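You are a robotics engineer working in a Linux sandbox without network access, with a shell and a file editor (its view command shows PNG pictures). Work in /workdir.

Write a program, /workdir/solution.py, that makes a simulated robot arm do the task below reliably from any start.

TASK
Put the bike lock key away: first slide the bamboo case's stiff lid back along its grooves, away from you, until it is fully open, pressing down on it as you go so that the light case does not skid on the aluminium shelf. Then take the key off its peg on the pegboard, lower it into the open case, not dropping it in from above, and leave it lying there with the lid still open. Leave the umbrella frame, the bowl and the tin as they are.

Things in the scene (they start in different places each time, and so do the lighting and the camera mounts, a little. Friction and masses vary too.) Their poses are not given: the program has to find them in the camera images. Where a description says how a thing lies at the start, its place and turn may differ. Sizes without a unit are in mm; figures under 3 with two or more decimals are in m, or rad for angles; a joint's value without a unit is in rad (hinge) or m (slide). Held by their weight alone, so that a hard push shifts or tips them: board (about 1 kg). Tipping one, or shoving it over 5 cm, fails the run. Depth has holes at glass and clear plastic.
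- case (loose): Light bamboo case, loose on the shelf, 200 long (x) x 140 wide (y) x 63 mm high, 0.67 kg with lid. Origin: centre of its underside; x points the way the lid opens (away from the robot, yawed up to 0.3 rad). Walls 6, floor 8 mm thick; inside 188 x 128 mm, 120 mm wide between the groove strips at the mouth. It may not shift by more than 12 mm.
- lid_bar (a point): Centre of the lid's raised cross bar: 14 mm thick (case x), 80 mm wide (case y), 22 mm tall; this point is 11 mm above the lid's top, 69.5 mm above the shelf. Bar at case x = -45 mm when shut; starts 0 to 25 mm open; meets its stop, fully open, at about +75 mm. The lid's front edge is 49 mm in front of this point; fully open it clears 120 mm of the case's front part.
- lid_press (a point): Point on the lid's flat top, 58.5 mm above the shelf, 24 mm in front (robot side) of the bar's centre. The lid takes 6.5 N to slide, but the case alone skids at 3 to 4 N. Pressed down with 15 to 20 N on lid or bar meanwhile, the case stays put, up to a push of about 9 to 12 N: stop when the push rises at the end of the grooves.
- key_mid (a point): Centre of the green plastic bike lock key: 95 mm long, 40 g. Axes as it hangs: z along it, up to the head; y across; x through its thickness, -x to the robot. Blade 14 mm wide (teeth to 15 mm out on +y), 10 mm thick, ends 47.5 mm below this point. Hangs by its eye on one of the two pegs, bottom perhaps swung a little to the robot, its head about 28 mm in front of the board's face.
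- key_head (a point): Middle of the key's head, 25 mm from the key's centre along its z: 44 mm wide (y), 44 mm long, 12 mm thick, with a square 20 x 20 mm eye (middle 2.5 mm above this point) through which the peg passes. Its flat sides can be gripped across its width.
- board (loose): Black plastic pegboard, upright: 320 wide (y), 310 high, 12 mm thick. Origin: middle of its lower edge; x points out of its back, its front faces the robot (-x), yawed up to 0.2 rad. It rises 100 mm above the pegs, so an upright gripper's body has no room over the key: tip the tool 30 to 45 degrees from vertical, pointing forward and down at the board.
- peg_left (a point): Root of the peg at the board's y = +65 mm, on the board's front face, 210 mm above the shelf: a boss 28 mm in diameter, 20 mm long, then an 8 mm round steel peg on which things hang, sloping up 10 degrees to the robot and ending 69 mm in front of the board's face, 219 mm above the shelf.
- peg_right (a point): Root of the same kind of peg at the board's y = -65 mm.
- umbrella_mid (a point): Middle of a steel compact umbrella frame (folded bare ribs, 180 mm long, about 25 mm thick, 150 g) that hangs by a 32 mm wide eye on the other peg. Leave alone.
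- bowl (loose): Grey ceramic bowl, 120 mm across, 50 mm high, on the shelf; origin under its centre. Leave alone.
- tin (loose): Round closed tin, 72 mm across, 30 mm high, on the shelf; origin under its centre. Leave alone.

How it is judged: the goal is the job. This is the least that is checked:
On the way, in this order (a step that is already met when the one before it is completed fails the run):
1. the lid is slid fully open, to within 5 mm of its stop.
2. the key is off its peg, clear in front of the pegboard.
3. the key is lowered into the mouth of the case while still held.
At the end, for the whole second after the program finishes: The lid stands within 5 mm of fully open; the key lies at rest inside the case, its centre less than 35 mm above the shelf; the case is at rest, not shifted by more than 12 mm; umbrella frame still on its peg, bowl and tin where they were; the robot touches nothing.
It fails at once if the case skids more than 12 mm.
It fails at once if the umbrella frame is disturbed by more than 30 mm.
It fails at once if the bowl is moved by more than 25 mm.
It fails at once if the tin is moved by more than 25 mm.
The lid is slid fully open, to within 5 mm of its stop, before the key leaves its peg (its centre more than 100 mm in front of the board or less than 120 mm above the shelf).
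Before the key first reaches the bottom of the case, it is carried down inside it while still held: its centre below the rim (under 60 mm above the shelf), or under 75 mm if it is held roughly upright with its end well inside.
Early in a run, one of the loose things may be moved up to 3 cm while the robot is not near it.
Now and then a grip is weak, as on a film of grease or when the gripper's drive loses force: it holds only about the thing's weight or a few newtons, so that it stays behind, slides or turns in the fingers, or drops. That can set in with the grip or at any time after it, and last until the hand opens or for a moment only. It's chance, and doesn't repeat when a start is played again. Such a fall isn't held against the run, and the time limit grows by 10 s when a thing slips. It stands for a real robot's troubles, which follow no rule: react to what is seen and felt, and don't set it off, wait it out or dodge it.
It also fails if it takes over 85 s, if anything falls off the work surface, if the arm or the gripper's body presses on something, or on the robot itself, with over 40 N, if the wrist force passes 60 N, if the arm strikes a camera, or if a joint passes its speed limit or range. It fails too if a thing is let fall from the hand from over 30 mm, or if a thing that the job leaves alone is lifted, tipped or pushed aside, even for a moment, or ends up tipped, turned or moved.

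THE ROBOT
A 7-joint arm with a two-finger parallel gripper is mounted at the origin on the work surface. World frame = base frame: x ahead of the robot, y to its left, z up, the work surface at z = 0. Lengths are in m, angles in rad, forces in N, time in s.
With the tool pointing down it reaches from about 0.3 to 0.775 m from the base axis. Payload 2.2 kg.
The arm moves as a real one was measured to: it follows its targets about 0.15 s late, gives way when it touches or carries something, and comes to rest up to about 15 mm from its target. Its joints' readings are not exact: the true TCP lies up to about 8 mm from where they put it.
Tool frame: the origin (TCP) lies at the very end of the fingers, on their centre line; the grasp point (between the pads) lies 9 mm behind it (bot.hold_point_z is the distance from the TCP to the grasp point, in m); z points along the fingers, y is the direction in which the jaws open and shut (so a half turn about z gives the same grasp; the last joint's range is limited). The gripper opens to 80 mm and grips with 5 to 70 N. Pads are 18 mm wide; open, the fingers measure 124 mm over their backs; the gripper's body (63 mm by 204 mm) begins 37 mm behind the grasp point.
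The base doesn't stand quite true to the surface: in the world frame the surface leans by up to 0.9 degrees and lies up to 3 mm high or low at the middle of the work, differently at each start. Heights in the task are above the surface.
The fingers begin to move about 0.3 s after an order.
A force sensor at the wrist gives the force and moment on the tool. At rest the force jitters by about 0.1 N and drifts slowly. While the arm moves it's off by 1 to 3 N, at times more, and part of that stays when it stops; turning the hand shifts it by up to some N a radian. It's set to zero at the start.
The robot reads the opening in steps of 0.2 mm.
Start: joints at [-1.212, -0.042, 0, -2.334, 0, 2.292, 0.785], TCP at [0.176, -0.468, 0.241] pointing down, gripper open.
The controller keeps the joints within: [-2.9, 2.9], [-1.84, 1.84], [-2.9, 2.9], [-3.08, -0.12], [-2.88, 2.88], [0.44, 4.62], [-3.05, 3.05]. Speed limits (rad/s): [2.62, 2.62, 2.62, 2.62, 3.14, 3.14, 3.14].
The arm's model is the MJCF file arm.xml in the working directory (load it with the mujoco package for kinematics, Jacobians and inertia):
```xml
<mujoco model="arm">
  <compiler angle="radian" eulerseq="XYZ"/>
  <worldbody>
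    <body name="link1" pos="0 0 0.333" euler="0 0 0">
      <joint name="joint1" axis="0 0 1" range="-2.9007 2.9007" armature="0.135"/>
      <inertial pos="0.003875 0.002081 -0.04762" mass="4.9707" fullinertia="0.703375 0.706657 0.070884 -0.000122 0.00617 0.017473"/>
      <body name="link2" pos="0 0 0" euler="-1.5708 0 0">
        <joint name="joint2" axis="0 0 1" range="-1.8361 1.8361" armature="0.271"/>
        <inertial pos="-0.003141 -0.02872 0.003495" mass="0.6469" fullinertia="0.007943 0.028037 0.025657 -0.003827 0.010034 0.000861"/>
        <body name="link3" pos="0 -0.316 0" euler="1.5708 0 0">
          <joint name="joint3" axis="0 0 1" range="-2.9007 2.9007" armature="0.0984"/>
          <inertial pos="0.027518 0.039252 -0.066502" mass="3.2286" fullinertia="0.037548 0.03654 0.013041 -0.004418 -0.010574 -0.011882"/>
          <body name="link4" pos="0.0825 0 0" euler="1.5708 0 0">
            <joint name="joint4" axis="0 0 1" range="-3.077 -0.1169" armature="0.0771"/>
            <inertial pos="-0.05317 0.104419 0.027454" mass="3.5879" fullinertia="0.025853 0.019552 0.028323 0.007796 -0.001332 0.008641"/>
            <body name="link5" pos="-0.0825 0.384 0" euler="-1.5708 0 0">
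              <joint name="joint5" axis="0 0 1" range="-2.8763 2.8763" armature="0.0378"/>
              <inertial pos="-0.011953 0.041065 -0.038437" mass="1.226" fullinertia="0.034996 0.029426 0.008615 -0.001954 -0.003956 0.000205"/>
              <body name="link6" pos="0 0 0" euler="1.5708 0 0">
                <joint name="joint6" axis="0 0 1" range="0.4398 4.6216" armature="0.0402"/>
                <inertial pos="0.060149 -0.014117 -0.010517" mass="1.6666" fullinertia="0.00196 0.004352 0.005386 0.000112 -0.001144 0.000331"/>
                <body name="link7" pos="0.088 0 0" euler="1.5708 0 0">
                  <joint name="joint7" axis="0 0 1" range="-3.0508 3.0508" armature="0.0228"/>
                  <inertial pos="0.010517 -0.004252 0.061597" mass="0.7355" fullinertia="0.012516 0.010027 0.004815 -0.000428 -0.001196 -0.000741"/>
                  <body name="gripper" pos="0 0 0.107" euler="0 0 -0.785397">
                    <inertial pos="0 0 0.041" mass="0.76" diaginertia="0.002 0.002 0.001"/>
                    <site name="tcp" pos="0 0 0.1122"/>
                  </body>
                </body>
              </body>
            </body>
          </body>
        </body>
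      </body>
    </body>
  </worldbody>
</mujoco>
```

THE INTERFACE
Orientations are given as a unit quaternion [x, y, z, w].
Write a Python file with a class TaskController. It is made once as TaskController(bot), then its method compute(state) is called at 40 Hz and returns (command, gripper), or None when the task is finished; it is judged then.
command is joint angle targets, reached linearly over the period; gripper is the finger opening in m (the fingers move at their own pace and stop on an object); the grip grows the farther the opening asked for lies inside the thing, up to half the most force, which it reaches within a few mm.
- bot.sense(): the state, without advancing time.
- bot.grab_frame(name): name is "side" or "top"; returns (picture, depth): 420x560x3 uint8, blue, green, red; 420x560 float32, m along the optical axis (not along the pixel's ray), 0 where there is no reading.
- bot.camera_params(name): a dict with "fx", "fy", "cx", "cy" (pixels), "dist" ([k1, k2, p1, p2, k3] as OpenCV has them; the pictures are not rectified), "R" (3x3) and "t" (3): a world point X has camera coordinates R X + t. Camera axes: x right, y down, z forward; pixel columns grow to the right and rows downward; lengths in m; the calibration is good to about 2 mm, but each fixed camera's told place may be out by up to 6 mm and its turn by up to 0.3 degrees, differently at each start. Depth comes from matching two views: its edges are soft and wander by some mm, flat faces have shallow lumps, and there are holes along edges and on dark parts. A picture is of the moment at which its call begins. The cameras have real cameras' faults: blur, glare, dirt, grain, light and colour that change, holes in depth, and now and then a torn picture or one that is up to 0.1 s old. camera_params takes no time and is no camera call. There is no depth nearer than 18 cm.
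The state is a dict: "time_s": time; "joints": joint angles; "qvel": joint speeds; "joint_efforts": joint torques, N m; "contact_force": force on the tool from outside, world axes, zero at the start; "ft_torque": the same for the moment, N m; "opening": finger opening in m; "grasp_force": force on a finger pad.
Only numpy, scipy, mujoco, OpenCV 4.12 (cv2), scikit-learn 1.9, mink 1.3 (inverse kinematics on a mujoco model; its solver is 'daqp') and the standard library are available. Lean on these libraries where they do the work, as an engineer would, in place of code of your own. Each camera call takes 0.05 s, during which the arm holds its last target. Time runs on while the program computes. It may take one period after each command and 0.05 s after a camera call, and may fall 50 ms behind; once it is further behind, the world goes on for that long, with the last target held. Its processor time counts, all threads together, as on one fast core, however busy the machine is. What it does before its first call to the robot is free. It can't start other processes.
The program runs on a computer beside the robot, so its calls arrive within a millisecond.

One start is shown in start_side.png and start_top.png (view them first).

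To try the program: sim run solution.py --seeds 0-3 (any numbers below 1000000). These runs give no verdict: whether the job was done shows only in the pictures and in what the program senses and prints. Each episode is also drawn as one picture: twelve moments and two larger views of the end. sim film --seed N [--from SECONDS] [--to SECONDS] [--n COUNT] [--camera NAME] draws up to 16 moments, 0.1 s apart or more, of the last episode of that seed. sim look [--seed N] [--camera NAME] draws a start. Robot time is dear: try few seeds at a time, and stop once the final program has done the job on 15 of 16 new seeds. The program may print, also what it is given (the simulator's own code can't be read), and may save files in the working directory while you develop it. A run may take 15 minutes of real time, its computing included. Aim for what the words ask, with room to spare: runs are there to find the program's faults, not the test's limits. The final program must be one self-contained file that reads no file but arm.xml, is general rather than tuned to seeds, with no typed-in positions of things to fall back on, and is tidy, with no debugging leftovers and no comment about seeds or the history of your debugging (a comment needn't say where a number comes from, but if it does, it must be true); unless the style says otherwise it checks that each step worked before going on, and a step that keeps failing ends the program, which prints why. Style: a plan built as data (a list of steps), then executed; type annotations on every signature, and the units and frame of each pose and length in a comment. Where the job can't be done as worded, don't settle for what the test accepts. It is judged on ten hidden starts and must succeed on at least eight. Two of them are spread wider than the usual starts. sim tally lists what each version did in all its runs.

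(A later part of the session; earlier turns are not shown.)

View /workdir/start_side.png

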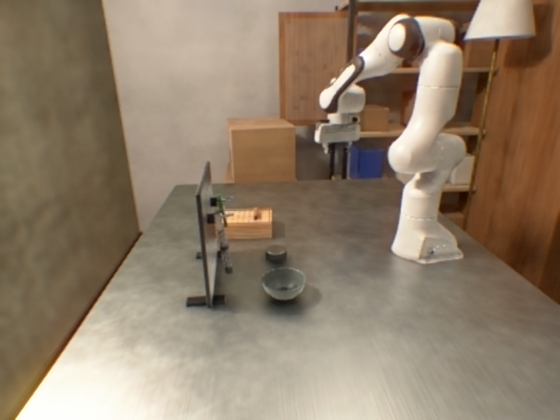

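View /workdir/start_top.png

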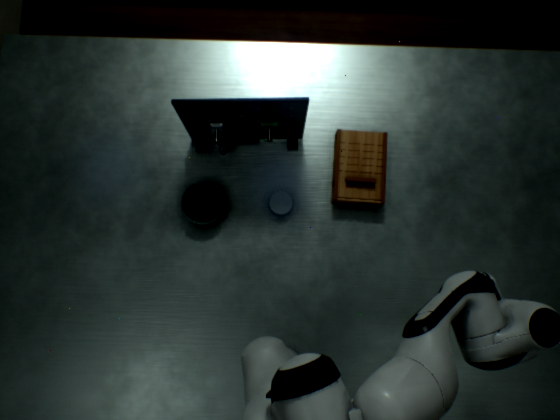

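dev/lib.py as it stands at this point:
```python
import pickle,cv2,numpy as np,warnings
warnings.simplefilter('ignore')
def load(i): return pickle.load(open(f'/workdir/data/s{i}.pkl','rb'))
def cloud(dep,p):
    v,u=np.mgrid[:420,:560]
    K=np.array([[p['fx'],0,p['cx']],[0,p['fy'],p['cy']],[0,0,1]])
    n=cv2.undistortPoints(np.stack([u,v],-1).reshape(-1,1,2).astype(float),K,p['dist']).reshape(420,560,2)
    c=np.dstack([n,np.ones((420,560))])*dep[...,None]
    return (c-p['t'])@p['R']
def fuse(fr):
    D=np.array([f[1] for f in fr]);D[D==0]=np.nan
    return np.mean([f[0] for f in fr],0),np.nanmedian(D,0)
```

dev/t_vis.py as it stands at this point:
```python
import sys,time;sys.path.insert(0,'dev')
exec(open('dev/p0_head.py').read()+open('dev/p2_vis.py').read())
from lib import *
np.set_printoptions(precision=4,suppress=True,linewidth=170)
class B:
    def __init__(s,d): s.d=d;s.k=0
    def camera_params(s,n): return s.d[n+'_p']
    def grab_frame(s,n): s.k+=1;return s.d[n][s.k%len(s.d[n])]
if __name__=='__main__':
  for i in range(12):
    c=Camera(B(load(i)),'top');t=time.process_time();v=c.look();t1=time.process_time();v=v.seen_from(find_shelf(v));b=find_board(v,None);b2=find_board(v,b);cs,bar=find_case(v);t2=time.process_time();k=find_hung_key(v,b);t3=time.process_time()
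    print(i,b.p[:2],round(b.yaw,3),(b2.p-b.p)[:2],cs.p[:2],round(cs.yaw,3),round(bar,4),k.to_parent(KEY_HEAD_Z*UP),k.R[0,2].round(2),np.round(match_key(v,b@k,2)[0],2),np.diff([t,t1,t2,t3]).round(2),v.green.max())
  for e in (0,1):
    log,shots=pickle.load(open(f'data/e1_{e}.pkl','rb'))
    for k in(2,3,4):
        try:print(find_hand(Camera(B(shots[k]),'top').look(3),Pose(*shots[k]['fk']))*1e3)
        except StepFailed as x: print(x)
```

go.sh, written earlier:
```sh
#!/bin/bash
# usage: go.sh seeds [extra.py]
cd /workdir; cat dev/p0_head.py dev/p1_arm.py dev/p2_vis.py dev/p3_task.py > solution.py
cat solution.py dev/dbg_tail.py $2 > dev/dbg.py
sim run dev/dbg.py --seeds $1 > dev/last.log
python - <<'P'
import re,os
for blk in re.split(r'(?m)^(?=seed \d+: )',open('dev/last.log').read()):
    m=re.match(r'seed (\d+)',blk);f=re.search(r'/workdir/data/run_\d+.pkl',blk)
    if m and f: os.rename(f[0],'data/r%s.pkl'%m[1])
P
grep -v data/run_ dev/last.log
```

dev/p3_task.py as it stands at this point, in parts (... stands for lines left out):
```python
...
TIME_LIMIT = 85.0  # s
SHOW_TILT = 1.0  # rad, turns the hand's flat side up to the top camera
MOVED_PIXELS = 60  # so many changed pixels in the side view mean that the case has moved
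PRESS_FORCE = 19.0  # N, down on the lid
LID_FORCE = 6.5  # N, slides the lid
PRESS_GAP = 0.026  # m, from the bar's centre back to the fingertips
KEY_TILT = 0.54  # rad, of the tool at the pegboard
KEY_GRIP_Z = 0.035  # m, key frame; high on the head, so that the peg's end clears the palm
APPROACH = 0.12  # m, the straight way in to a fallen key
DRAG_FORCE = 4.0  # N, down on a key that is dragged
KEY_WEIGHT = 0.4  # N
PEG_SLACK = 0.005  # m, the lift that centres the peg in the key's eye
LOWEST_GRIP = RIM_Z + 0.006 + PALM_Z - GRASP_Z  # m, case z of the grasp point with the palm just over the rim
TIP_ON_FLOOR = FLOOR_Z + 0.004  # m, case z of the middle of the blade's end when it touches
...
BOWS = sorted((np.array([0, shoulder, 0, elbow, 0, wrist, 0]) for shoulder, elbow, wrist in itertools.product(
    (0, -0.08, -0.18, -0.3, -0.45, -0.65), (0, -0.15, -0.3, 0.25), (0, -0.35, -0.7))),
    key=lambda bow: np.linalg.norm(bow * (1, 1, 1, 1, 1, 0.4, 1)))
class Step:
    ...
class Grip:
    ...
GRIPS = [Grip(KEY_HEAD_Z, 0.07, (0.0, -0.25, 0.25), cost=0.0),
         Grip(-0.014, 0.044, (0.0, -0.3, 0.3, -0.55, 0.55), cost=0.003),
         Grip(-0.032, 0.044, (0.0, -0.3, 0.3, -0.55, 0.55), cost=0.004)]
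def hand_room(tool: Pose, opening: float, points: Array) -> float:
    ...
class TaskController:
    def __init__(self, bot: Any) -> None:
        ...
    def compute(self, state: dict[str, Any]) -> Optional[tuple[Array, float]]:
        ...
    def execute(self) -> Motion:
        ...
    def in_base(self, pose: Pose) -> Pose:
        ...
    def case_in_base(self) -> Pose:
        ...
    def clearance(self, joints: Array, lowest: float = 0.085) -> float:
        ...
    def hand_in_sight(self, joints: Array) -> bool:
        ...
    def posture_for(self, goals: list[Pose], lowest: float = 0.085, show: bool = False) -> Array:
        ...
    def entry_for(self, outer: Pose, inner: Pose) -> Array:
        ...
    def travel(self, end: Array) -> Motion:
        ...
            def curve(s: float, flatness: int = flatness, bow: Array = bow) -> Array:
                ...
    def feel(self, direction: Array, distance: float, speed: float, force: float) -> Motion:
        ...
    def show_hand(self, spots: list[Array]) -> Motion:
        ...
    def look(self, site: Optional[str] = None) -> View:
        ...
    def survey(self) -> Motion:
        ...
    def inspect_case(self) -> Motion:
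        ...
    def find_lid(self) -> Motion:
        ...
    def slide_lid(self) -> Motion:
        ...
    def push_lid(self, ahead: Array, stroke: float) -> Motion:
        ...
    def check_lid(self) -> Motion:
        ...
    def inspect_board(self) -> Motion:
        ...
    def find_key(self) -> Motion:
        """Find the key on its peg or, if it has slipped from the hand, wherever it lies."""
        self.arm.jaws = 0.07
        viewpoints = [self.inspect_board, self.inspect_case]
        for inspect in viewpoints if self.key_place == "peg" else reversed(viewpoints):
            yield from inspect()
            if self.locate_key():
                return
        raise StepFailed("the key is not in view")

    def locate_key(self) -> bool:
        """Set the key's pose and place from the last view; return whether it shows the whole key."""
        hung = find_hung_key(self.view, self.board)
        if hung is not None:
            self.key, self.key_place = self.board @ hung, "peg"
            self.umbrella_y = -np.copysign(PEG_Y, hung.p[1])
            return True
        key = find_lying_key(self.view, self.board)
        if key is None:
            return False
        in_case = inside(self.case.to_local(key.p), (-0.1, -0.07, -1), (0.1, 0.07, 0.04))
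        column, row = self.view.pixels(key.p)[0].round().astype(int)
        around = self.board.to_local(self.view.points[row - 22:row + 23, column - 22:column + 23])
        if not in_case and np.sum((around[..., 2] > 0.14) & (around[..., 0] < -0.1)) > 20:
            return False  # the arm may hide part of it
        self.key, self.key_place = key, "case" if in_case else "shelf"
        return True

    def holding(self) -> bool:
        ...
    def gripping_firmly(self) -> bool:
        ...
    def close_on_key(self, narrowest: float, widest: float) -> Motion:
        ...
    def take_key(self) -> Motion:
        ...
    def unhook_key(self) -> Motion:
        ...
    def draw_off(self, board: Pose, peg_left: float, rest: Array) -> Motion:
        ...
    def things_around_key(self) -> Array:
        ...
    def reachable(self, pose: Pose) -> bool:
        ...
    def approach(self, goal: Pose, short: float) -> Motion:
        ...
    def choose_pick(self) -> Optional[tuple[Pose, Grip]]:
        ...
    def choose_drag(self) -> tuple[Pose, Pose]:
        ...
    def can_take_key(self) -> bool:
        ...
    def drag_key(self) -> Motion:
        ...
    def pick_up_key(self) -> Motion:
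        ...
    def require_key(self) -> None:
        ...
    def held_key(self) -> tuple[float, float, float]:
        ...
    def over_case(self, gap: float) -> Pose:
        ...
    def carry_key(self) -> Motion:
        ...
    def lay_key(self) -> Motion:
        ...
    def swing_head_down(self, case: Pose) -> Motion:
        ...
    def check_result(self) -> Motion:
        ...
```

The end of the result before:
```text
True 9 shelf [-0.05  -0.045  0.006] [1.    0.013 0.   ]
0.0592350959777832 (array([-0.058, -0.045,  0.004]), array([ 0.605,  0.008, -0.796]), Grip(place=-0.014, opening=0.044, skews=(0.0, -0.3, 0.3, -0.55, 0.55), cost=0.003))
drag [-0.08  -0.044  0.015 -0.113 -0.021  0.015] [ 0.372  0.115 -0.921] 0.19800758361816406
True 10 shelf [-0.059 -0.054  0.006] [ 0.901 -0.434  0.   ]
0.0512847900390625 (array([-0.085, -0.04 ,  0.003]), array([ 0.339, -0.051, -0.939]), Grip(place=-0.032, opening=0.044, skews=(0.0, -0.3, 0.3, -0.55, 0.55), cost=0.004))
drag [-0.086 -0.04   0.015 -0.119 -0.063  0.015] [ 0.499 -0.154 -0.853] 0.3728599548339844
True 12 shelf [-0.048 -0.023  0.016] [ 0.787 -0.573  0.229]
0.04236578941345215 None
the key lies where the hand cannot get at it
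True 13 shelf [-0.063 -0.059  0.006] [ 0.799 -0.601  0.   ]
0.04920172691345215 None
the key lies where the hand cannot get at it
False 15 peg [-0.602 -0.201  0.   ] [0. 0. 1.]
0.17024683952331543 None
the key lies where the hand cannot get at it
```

```bash
cd /workdir; python - <<'E'
s=open('dev/p3_task.py').read()
s=s.replace('''        for inspect in viewpoints if self.key_place == "peg" else reversed(viewpoints):
            yield from inspect()
            if self.locate_key():
                return
        raise StepFailed("the key is not in view")
''','''        found = False
        for inspect in viewpoints if self.key_place == "peg" else reversed(viewpoints):
            yield from inspect()
            found = self.locate_key() or found
            if found and not (self.key_place == "shelf" and self.arm_covers_key()):
                return
        if not found:
            raise StepFailed("the key is not in view")

    def arm_covers_key(self) -> bool:
        """Whether, in the last view, the arm comes so near the lying key that it may hide part of it."""
        column, row = self.view.pixels(self.key.p)[0].round().astype(int)
        around = self.board.to_local(self.view.points[row - 20:row + 21, column - 20:column + 21])
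        return np.sum((around[..., 2] > 0.14) & (around[..., 0] < -0.1)) > 20
''').replace("return whether it shows the whole key.","return whether it shows the key.")
a=s.index("        column, row = self.view.pixels(key.p)");b=s.index('        self.key, self.key_place = key, "case"')
s=s[:a]+s[b:]
open('dev/p3_task.py','w').write(s)
E
python dev/t_pick.py 22 15;  dev/go.sh 14-16 dev/inj_drop2.py
```

```text
True 15 shelf [-0.311 -0.243  0.006] [-0.931 -0.365  0.   ]
0.06445193290710449 (array([-0.301, -0.239,  0.003]), array([-0.319, -0.125, -0.939]), Grip(place=-0.014, opening=0.044, skews=(0.0, -0.3, 0.3, -0.55, 0.55), cost=0.003))
the key lies where the hand cannot get at it
seed 14: ran (50.18 s, 1.52 s of it while the program computed)
  peaks (forces smoothed over 0.04 s; joint_speed as a share of its limit): {'wrist_N': 21.87, 'joint_speed': 0.55}
  printed:
    0.0 survey: case [ 0.4854 -0.1421] 0.228 bar -0.0274 board [0.5331 0.1438] -0.01 err [0. 0. 0.]
    2.5 find the lid: case [ 0.4857 -0.1431] 0.219 bar -0.0276 board [0.5332 0.1445] -0.00 err [-7.4956  4.5991 -2.0157]
    changed 0
    12.7 slide the lid: lid felt-seen -1.0
    14.7 check the lid: case [ 0.4857 -0.1425] 0.220 bar 0.0774 board [0.5332 0.1461] -0.01 err [-8.3805  4.9724 -1.6645]
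    17.4 find the key: peg head [-0.0298 -0.0626  0.203 ] board [0.5331 0.1445] err [-5.2383 -0.8135 -3.5484]
    24.4 take the key: grip 0.0437 35.0
    INJECT 24.95
    26.1 s: 'carry the key' failed: the key is not in the hand
    30.9 find the key: shelf head [-0.2381 -0.3499  0.006 ] board [0.5331 0.1437] err [-4.2706 -1.3891 -2.7889]
    39.4 take the key: grip 0.0447 36.8
    blade -1.5385116305000825 -1.3526036501795975
    40.5 carry the key: 
    46.2 lay the key down: 
    48.1 check the result: case [ 0.4859 -0.1426] 0.221 bar 0.0771 board [0.5331 0.1454] -0.00 err [-8.9043  5.5618 -1.6032] key [-0.0298  0.0081  0.0151]
    48.1 s: done, the key lies in the open case.
    MOVED mm: bowl/tin [0.5 1.2] board [-0.1  0.9] 0.001 case [0.2 0.5] 0.002 umbrella dz 4.0
seed 15: ran (52.93 s, 1.5 s of it while the program computed)
  peaks (forces smoothed over 0.04 s; joint_speed as a share of its limit): {'wrist_N': 22.14, 'joint_speed': 0.55}
  printed:
    0.0 survey: case [ 0.4969 -0.1345] -0.270 bar -0.0283 board [0.6059 0.1932] -0.02 err [0. 0. 0.]
    2.5 find the lid: case [ 0.4964 -0.1344] -0.272 bar -0.0273 board [0.606  0.1934] -0.02 err [-7.6041  2.9594 -4.886 ]
    changed 0
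    13.5 slide the lid: lid felt-seen 0.5
    15.5 check the lid: case [ 0.4968 -0.1342] -0.269 bar 0.0808 board [0.6059 0.1934] -0.02 err [-7.5498  2.6185 -6.0438]
    18.1 find the key: peg head [-0.0236 -0.0631  0.203 ] board [0.6055 0.1925] err [-2.5281 -3.8472 -4.7499]
    25.1 take the key: grip 0.0437 35.0
    INJECT 25.6333
    26.8 s: 'carry the key' failed: the key is not in the hand
    31.6 find the key: shelf head [-0.282  -0.3216  0.006 ] board [0.6055 0.1928] err [-2.2417 -2.7827 -5.0596]
    40.4 take the key: grip 0.0490 34.7
    blade 1.172538107730101 0.9328674810430366
    43.1 carry the key: 
    49.0 lay the key down: 
    50.9 check the result: case [ 0.4965 -0.134 ] -0.268 bar 0.0807 board [0.6057 0.1929] -0.02 err [-8.0643  3.0107 -5.0371] key [-0.0393  0.0043  0.0144]
    50.9 s: done, the key lies in the open case.
    MOVED mm: bowl/tin [3.2 0.6] board [-0.3 -0.5] -0.003 case [0.1 0.3] 0.004 umbrella dz 4.5
seed 16: ran (52.62 s, 1.42 s of it while the program computed)
  peaks (forces smoothed over 0.04 s; joint_speed as a share of its limit): {'wrist_N': 22.45, 'joint_speed': 0.66}
  printed:
    0.0 survey: case [ 0.4413 -0.1698] -0.103 bar -0.0285 board [0.5516 0.2942] -0.18 err [0. 0. 0.]
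    2.6 find the lid: case [ 0.4416 -0.1696] -0.108 bar -0.0290 board [0.5517 0.294 ] -0.18 err [-10.8383  -5.3306  -4.0417]
    changed 0
    12.6 slide the lid: lid felt-seen -0.5
    14.6 check the lid: case [ 0.4404 -0.1697] -0.099 bar 0.0789 board [0.551  0.2933] -0.18 err [-10.2335  -3.2668  -2.8462]
    17.7 find the key: peg head [-0.027  -0.0604  0.203 ] board [0.5514 0.2944] err [ -5.6227 -11.7271  -4.1903]
    25.2 take the key: grip 0.0437 35.0
    INJECT 25.6917
    27.2 s: 'carry the key' failed: the key is not in the hand
    29.2 find the key: shelf head [-0.072  -0.2543  0.0177] board [0.5518 0.2959] err [ -5.6227 -11.7271  -4.1903]
    39.5 take the key: grip 0.0191 34.9
    blade 1.3632342215011088 1.379082977177352
    42.8 carry the key: 
    touch -0.06820315785234435 0.03816125658516332 1.2330705969193443 1.314698564061899 (1.0, 1.3632342215011088, 0.07895541320779927)
    48.8 lay the key down: 
    50.6 check the result: case [ 0.4408 -0.1693] -0.099 bar 0.0782 board [0.5513 0.2941] -0.19 err [-10.6743  -4.1255  -3.7497] key [-0.0389 -0.0019  0.0277]
    50.6 s: done, the key lies in the open case.
    MOVED mm: bowl/tin [3.8 1.4] board [-0.4  0.2] -0.002 case [-0.8  0.3] 0.008 umbrella dz 4.7
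seed 14 drawn, picture: /workdir/pics/film_43_14.png
seed 15 drawn, picture: /workdir/pics/film_43_15.png
seed 16 drawn, picture: /workdir/pics/film_43_16.png
3 run
```

```bash
cd /workdir; python - <<'E'
import sys;sys.path.insert(0,'dev')
from lib import *
R=[]
for sd in(15,16):
    log,shots,fr=pickle.load(open(f'data/r{sd}.pkl','rb'));S=[d for (t,n),d in shots.items() if n=='top']
    a,b=[(fuse(d['top'])[0].mean(2)/255)**.6 for d in(S[1],S[-1])];a/=a[100:260,100:420].mean();b/=b[100:260,100:420].mean()
    R.append(cv2.resize(np.uint8(np.clip(np.dstack([a,b,b])*130,0,255))[90:280,80:420],None,fx=4,fy=4))
cv2.imwrite('dev/a.png',np.vstack(R))
E
cat > dev/inj_turn.py <<'E'
def _inject(s,st,r):
    t=st['time_s']
    if s.cur=='carry the key' and t<s.ev[s.cur]+1.3:
        print(round(st['grasp_force'],1),end=' ') if int(t*40)%4==0 else 0
        return r[0],.04398
    return r
E
dev/go.sh 17 dev/inj_turn.py
```

View /workdir/dev/a.png

```text
seed 17: ran (38.53 s, 0.93 s of it while the program computed)
  peaks (forces smoothed over 0.04 s; joint_speed as a share of its limit): {'wrist_N': 22.17, 'joint_speed': 0.55}
  printed:
    0.0 survey: case [ 0.5263 -0.1209] -0.080 bar -0.0406 board [0.5277 0.2   ] 0.09 err [0. 0. 0.]
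    2.5 find the lid: case [ 0.5271 -0.1207] -0.071 bar -0.0405 board [0.5281 0.2019] 0.09 err [-15.4967   4.824   -6.8434]
    changed 0
    13.3 slide the lid: lid felt-seen 2.1
    15.3 check the lid: case [ 0.5267 -0.1213] -0.083 bar 0.0775 board [0.5276 0.2023] 0.09 err [-13.1673   3.6058  -8.8548]
    18.6 find the key: peg head [-0.0279 -0.0642  0.203 ] board [0.5278 0.2022] err [-8.965   1.7253 -8.9054]
    25.7 take the key: grip 0.0437 35.0
    35.0 35.0 35.0 35.0 35.0 0.8 0.6 0.6 0.6 0.6 0.6 0.6 0.6 blade -0.6513067410691529 -0.20044018365126562
    27.6 carry the key: 
    touch -0.03748280236979705 0.08643761051566996 0.43233651302448683 1.3243493830961772 (-1.0, 0.20044018365126565, 0.08198071827070065)
    34.7 lay the key down: 
    36.7 check the result: case [ 0.5263 -0.1216] -0.078 bar 0.0773 board [0.5277 0.2013] 0.09 err [-13.417    3.1422  -9.3169] key [-0.0279  0.0029  0.013 ]
    36.7 s: done, the key lies in the open case.
    MOVED mm: bowl/tin [0.7 2.3] board [-0.4 -0.7] 0.001 case [-0.9 -1. ] -0.006 umbrella dz 5.4
seed 17 drawn, picture: /workdir/pics/film_44_17.png
1 run
```

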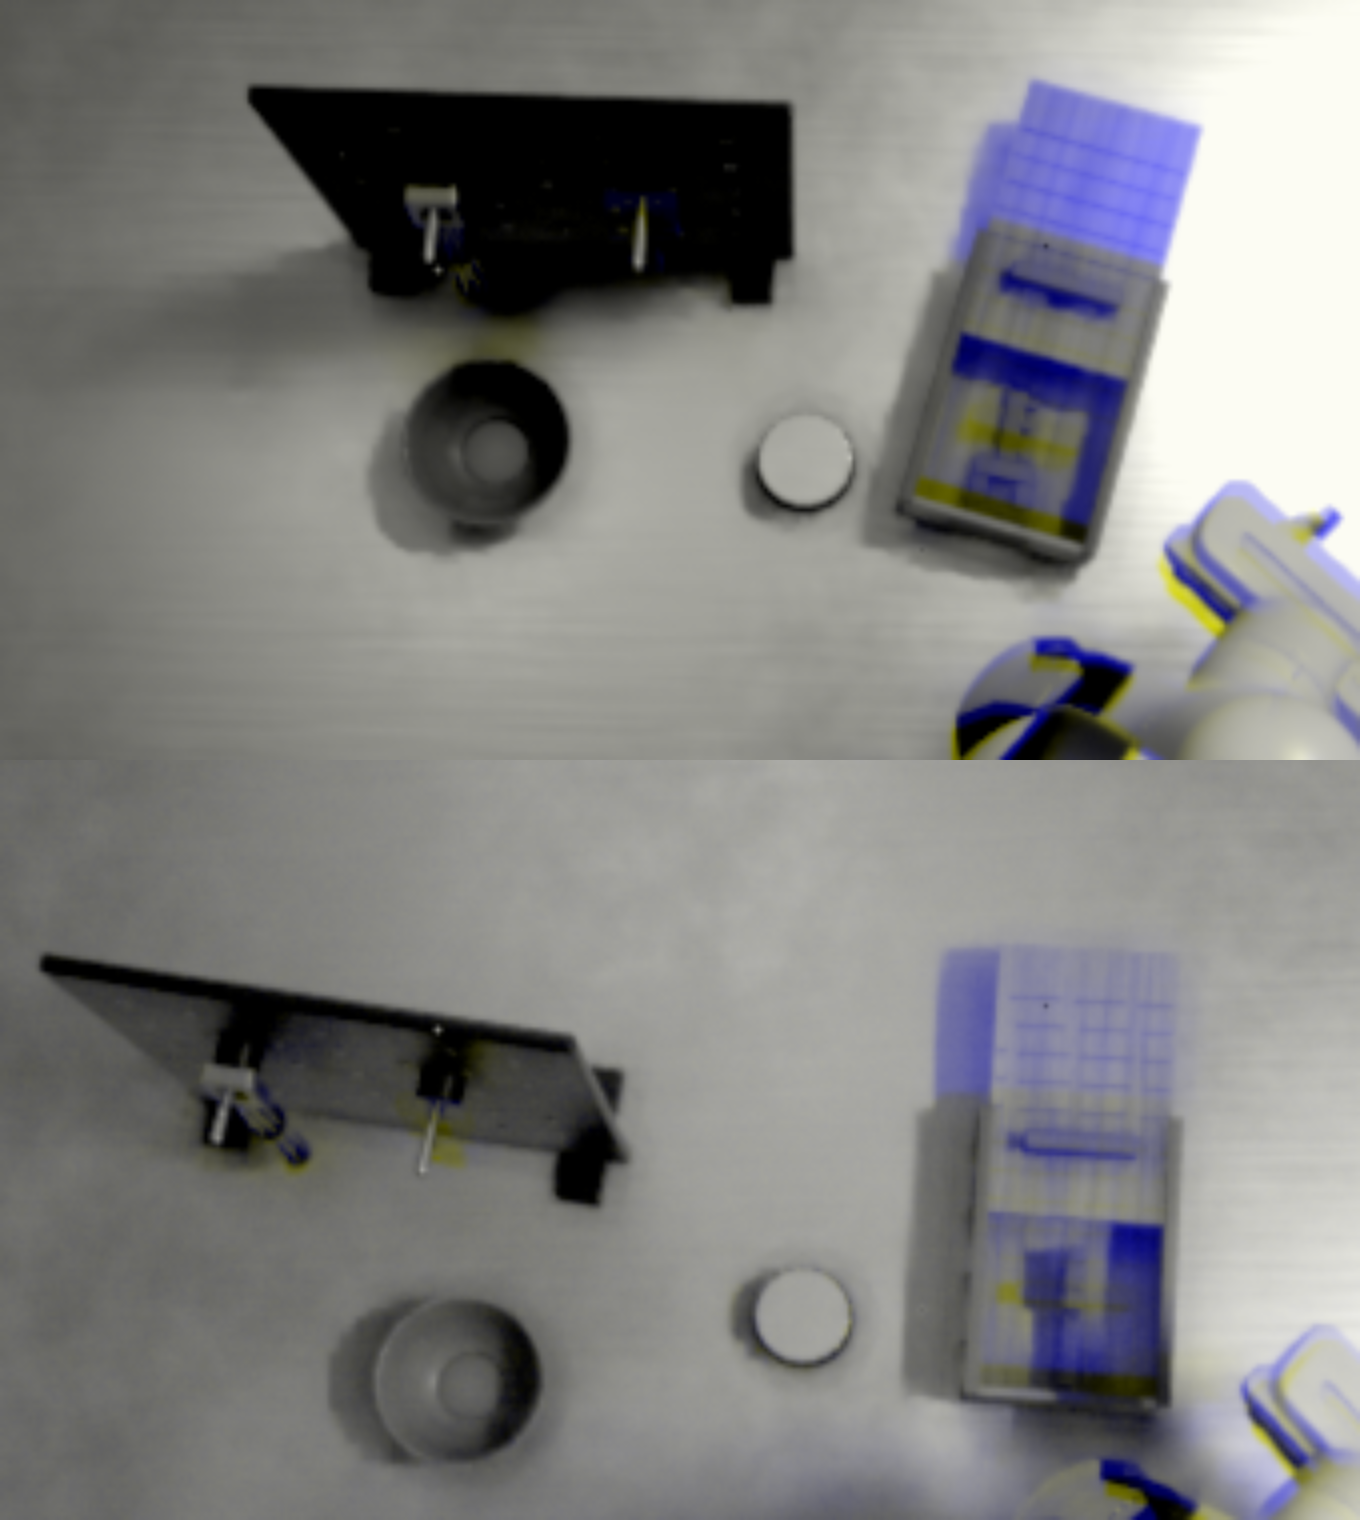

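```bash
cd /workdir; cat > dev/t_all.py <<'E'
import sys;sys.path.insert(0,'dev')
import t_vis
from t_vis import *
LS=least_squares;last={}
def spy(*a,**k):
    r=LS(*a,**k);last['r']=r;return r
t_vis.least_squares=spy
ims=[]
for sd in range(1,18):
  log,shots,fr=pickle.load(open(f'data/r{sd}.pkl','rb'));S=[(t,d) for (t,n),d in shots.items() if n=='top' and d['step'] in('survey','find the lid','check the lid','check the result')]
  o=[];sh=None;row=[]
  for t,d in S:
    v=Camera(B(d),'top').look();sh=sh or find_shelf(v);v=v.seen_from(sh);c,bar=find_case(v);o+=[bar*1e3,np.mean(np.abs(last['r'].fun))*1e3]
    if t<1: b=find_board(v,None);y=-np.sign(find_hung_key(v,b).p[1])*.065;u,w=v.pixels(b.to_parent([-.03,y,.14]))[0].astype(int);g0=None
    g=(np.mean([f[0] for f in d['top']],0).mean(2)/255)**.6;g=g[w-20:w+20,u-20:u+20];g=(g-g.mean())/g.std()*45+110
    if g0 is not None: row.append(cv2.resize(np.uint8(np.clip(np.dstack([g0,g,g]),0,255)),None,fx=3,fy=3))
    g0=g
  p,R=fr['case'];L=[l for l in log if l[5].startswith('slide') and l[0]['grasp_force']>7];x=(np.array([l[3] for l in L])-p)@R
  print(sd,np.round(o,1),'stop by motion %.1f'%(o[2]+(x[:,0].max()-x[0,0])*1e3))
  if len(row)==3: ims.append(np.vstack(row))
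cv2.imwrite('dev/a.png',np.hstack(ims))
E
python dev/t_all.py
```

View /workdir/dev/a.png

```text
1 [-37.7   5.  -37.4   4.7  74.8   5.5  73.8   5.7] stop by motion 75.1
2 [-27.5   4.5 -27.3   4.3  77.6   4.9  77.4   5. ] stop by motion 77.7
3 [-44.1   4.7 -44.    4.7  76.    5.7  76.3   5.9] stop by motion 74.0
4 [-27.2   5.5 -27.2   5.6  78.2   5.2  76.9   5.6] stop by motion 77.3
5 [-44.5   5.2 -44.8   5.2  81.2   5.7  81.    6.2] stop by motion 73.6
6 [-19.2   5.8 -19.4   5.6  75.7   5.3  76.    5.5] stop by motion 75.8
7 [-37.8   4.6 -37.5   4.1  77.7   4.7  77.7   5. ] stop by motion 74.7
8 [-23.8   5.2 -24.9   5.1  76.3   5.4  75.9   5.7] stop by motion 73.6
9 [-25.4   5.  -24.9   4.4  80.3   4.9  81.9   5.6] stop by motion 77.2
10 [-30.4   5.8 -30.7   5.6  79.8   5.8  79.7   5.9] stop by motion 76.3
Traceback (most recent call last):
  File "/workdir/dev/t_all.py", line 10, in <module>
    log,shots,fr=pickle.load(open(f'data/r{sd}.pkl','rb'));S=[(t,d) for (t,n),d in shots.items() if n=='top' and d['step'] in('survey','find the lid','check the lid','check the result')]
                             ~~~~^^^^^^^^^^^^^^^^^^^^^^^^
FileNotFoundError: [Errno 2] No such file or directory: 'data/r11.pkl'
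```

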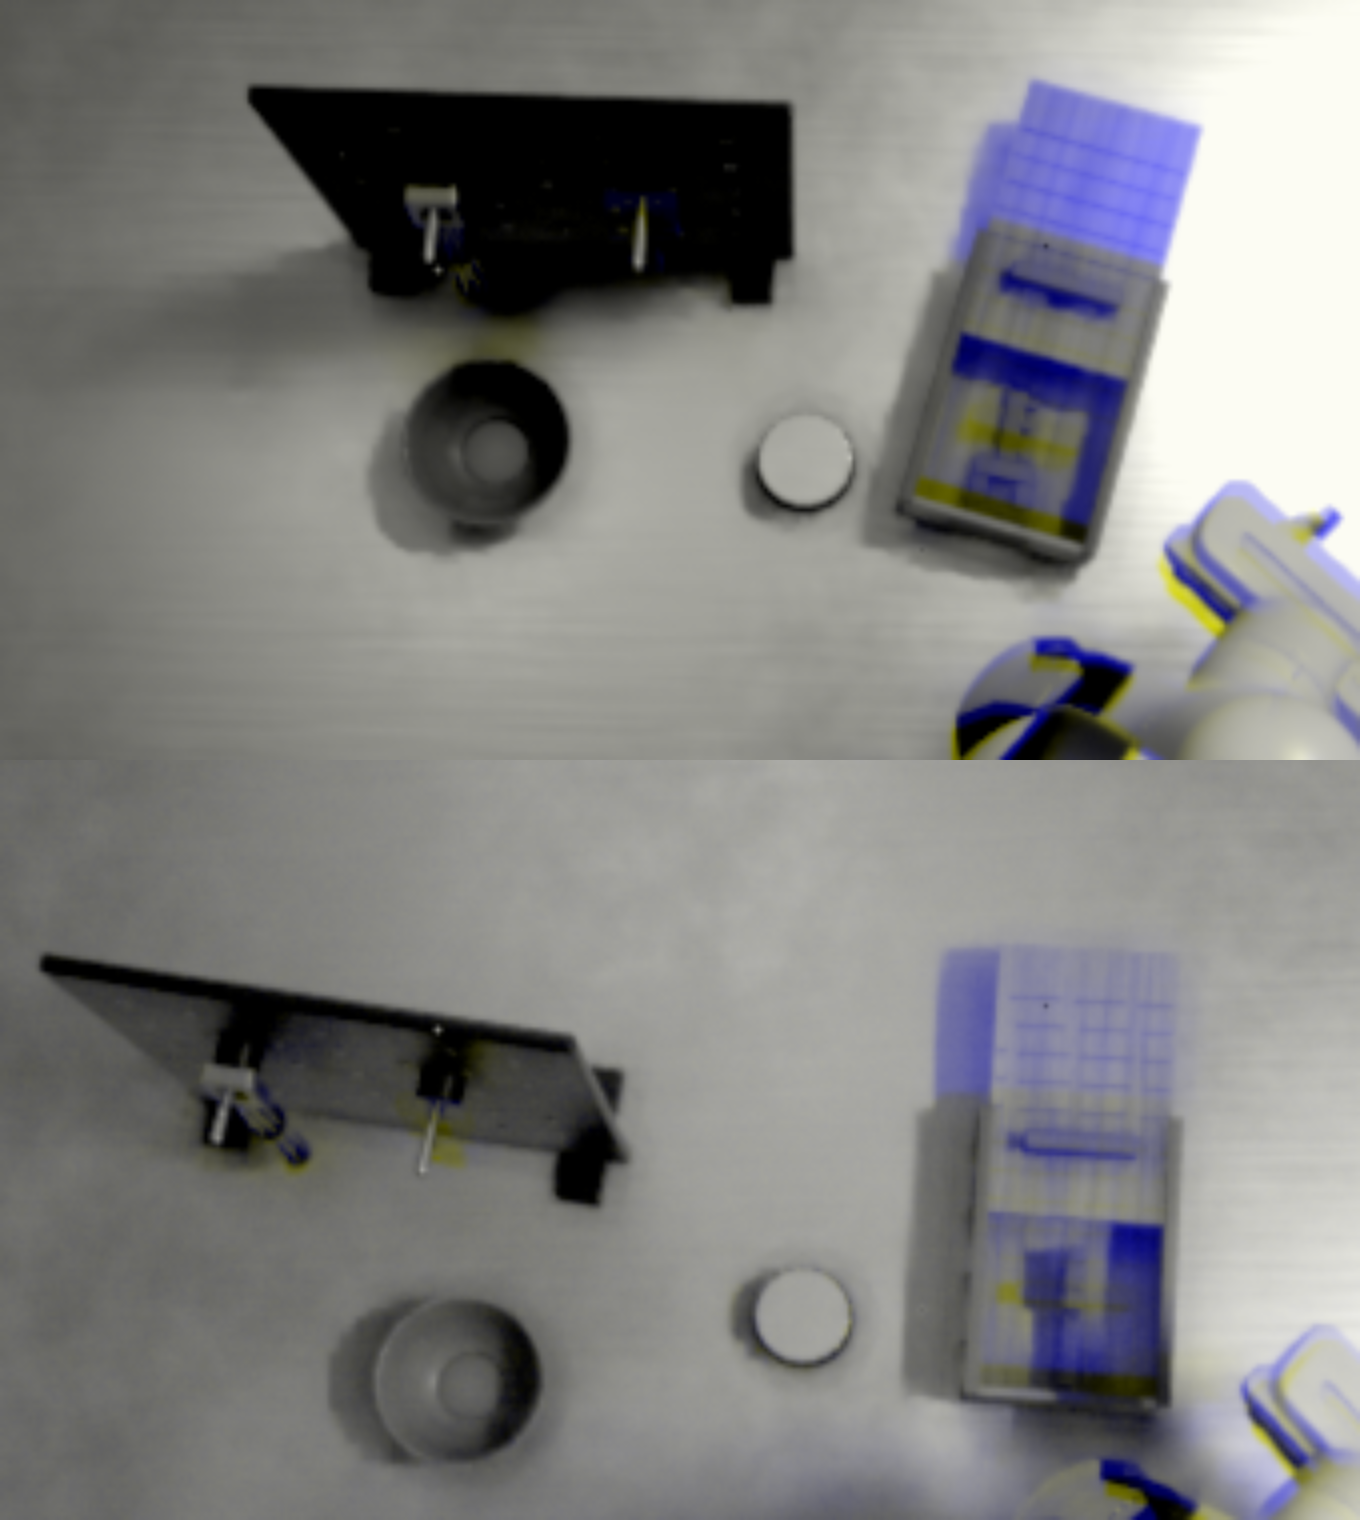

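```bash
cd /workdir; sed -i 's/range(1,18)/[*range(1,11),*range(12,18)]/' dev/t_all.py; python dev/t_all.py | tail -6
```

View /workdir/dev/a.png

```text
12 [-36.2   5.3 -35.3   5.4  77.1   5.4] stop by motion 75.9
13 [-44.7   4.9 -44.6   4.5  77.2   4.8  76.8   5.2] stop by motion 73.3
14 [-27.4   4.8 -27.6   4.4  77.4   4.8  77.1   5.2] stop by motion 76.5
15 [-28.3   4.6 -27.3   4.4  80.8   4.2  80.7   4.8] stop by motion 78.5
16 [-28.6   4.8 -29.    4.5  78.9   4.4  78.2   5.3] stop by motion 75.4
17 [-40.7   4.7 -40.5   4.4  77.5   4.9  77.3   5.1] stop by motion 74.1
```

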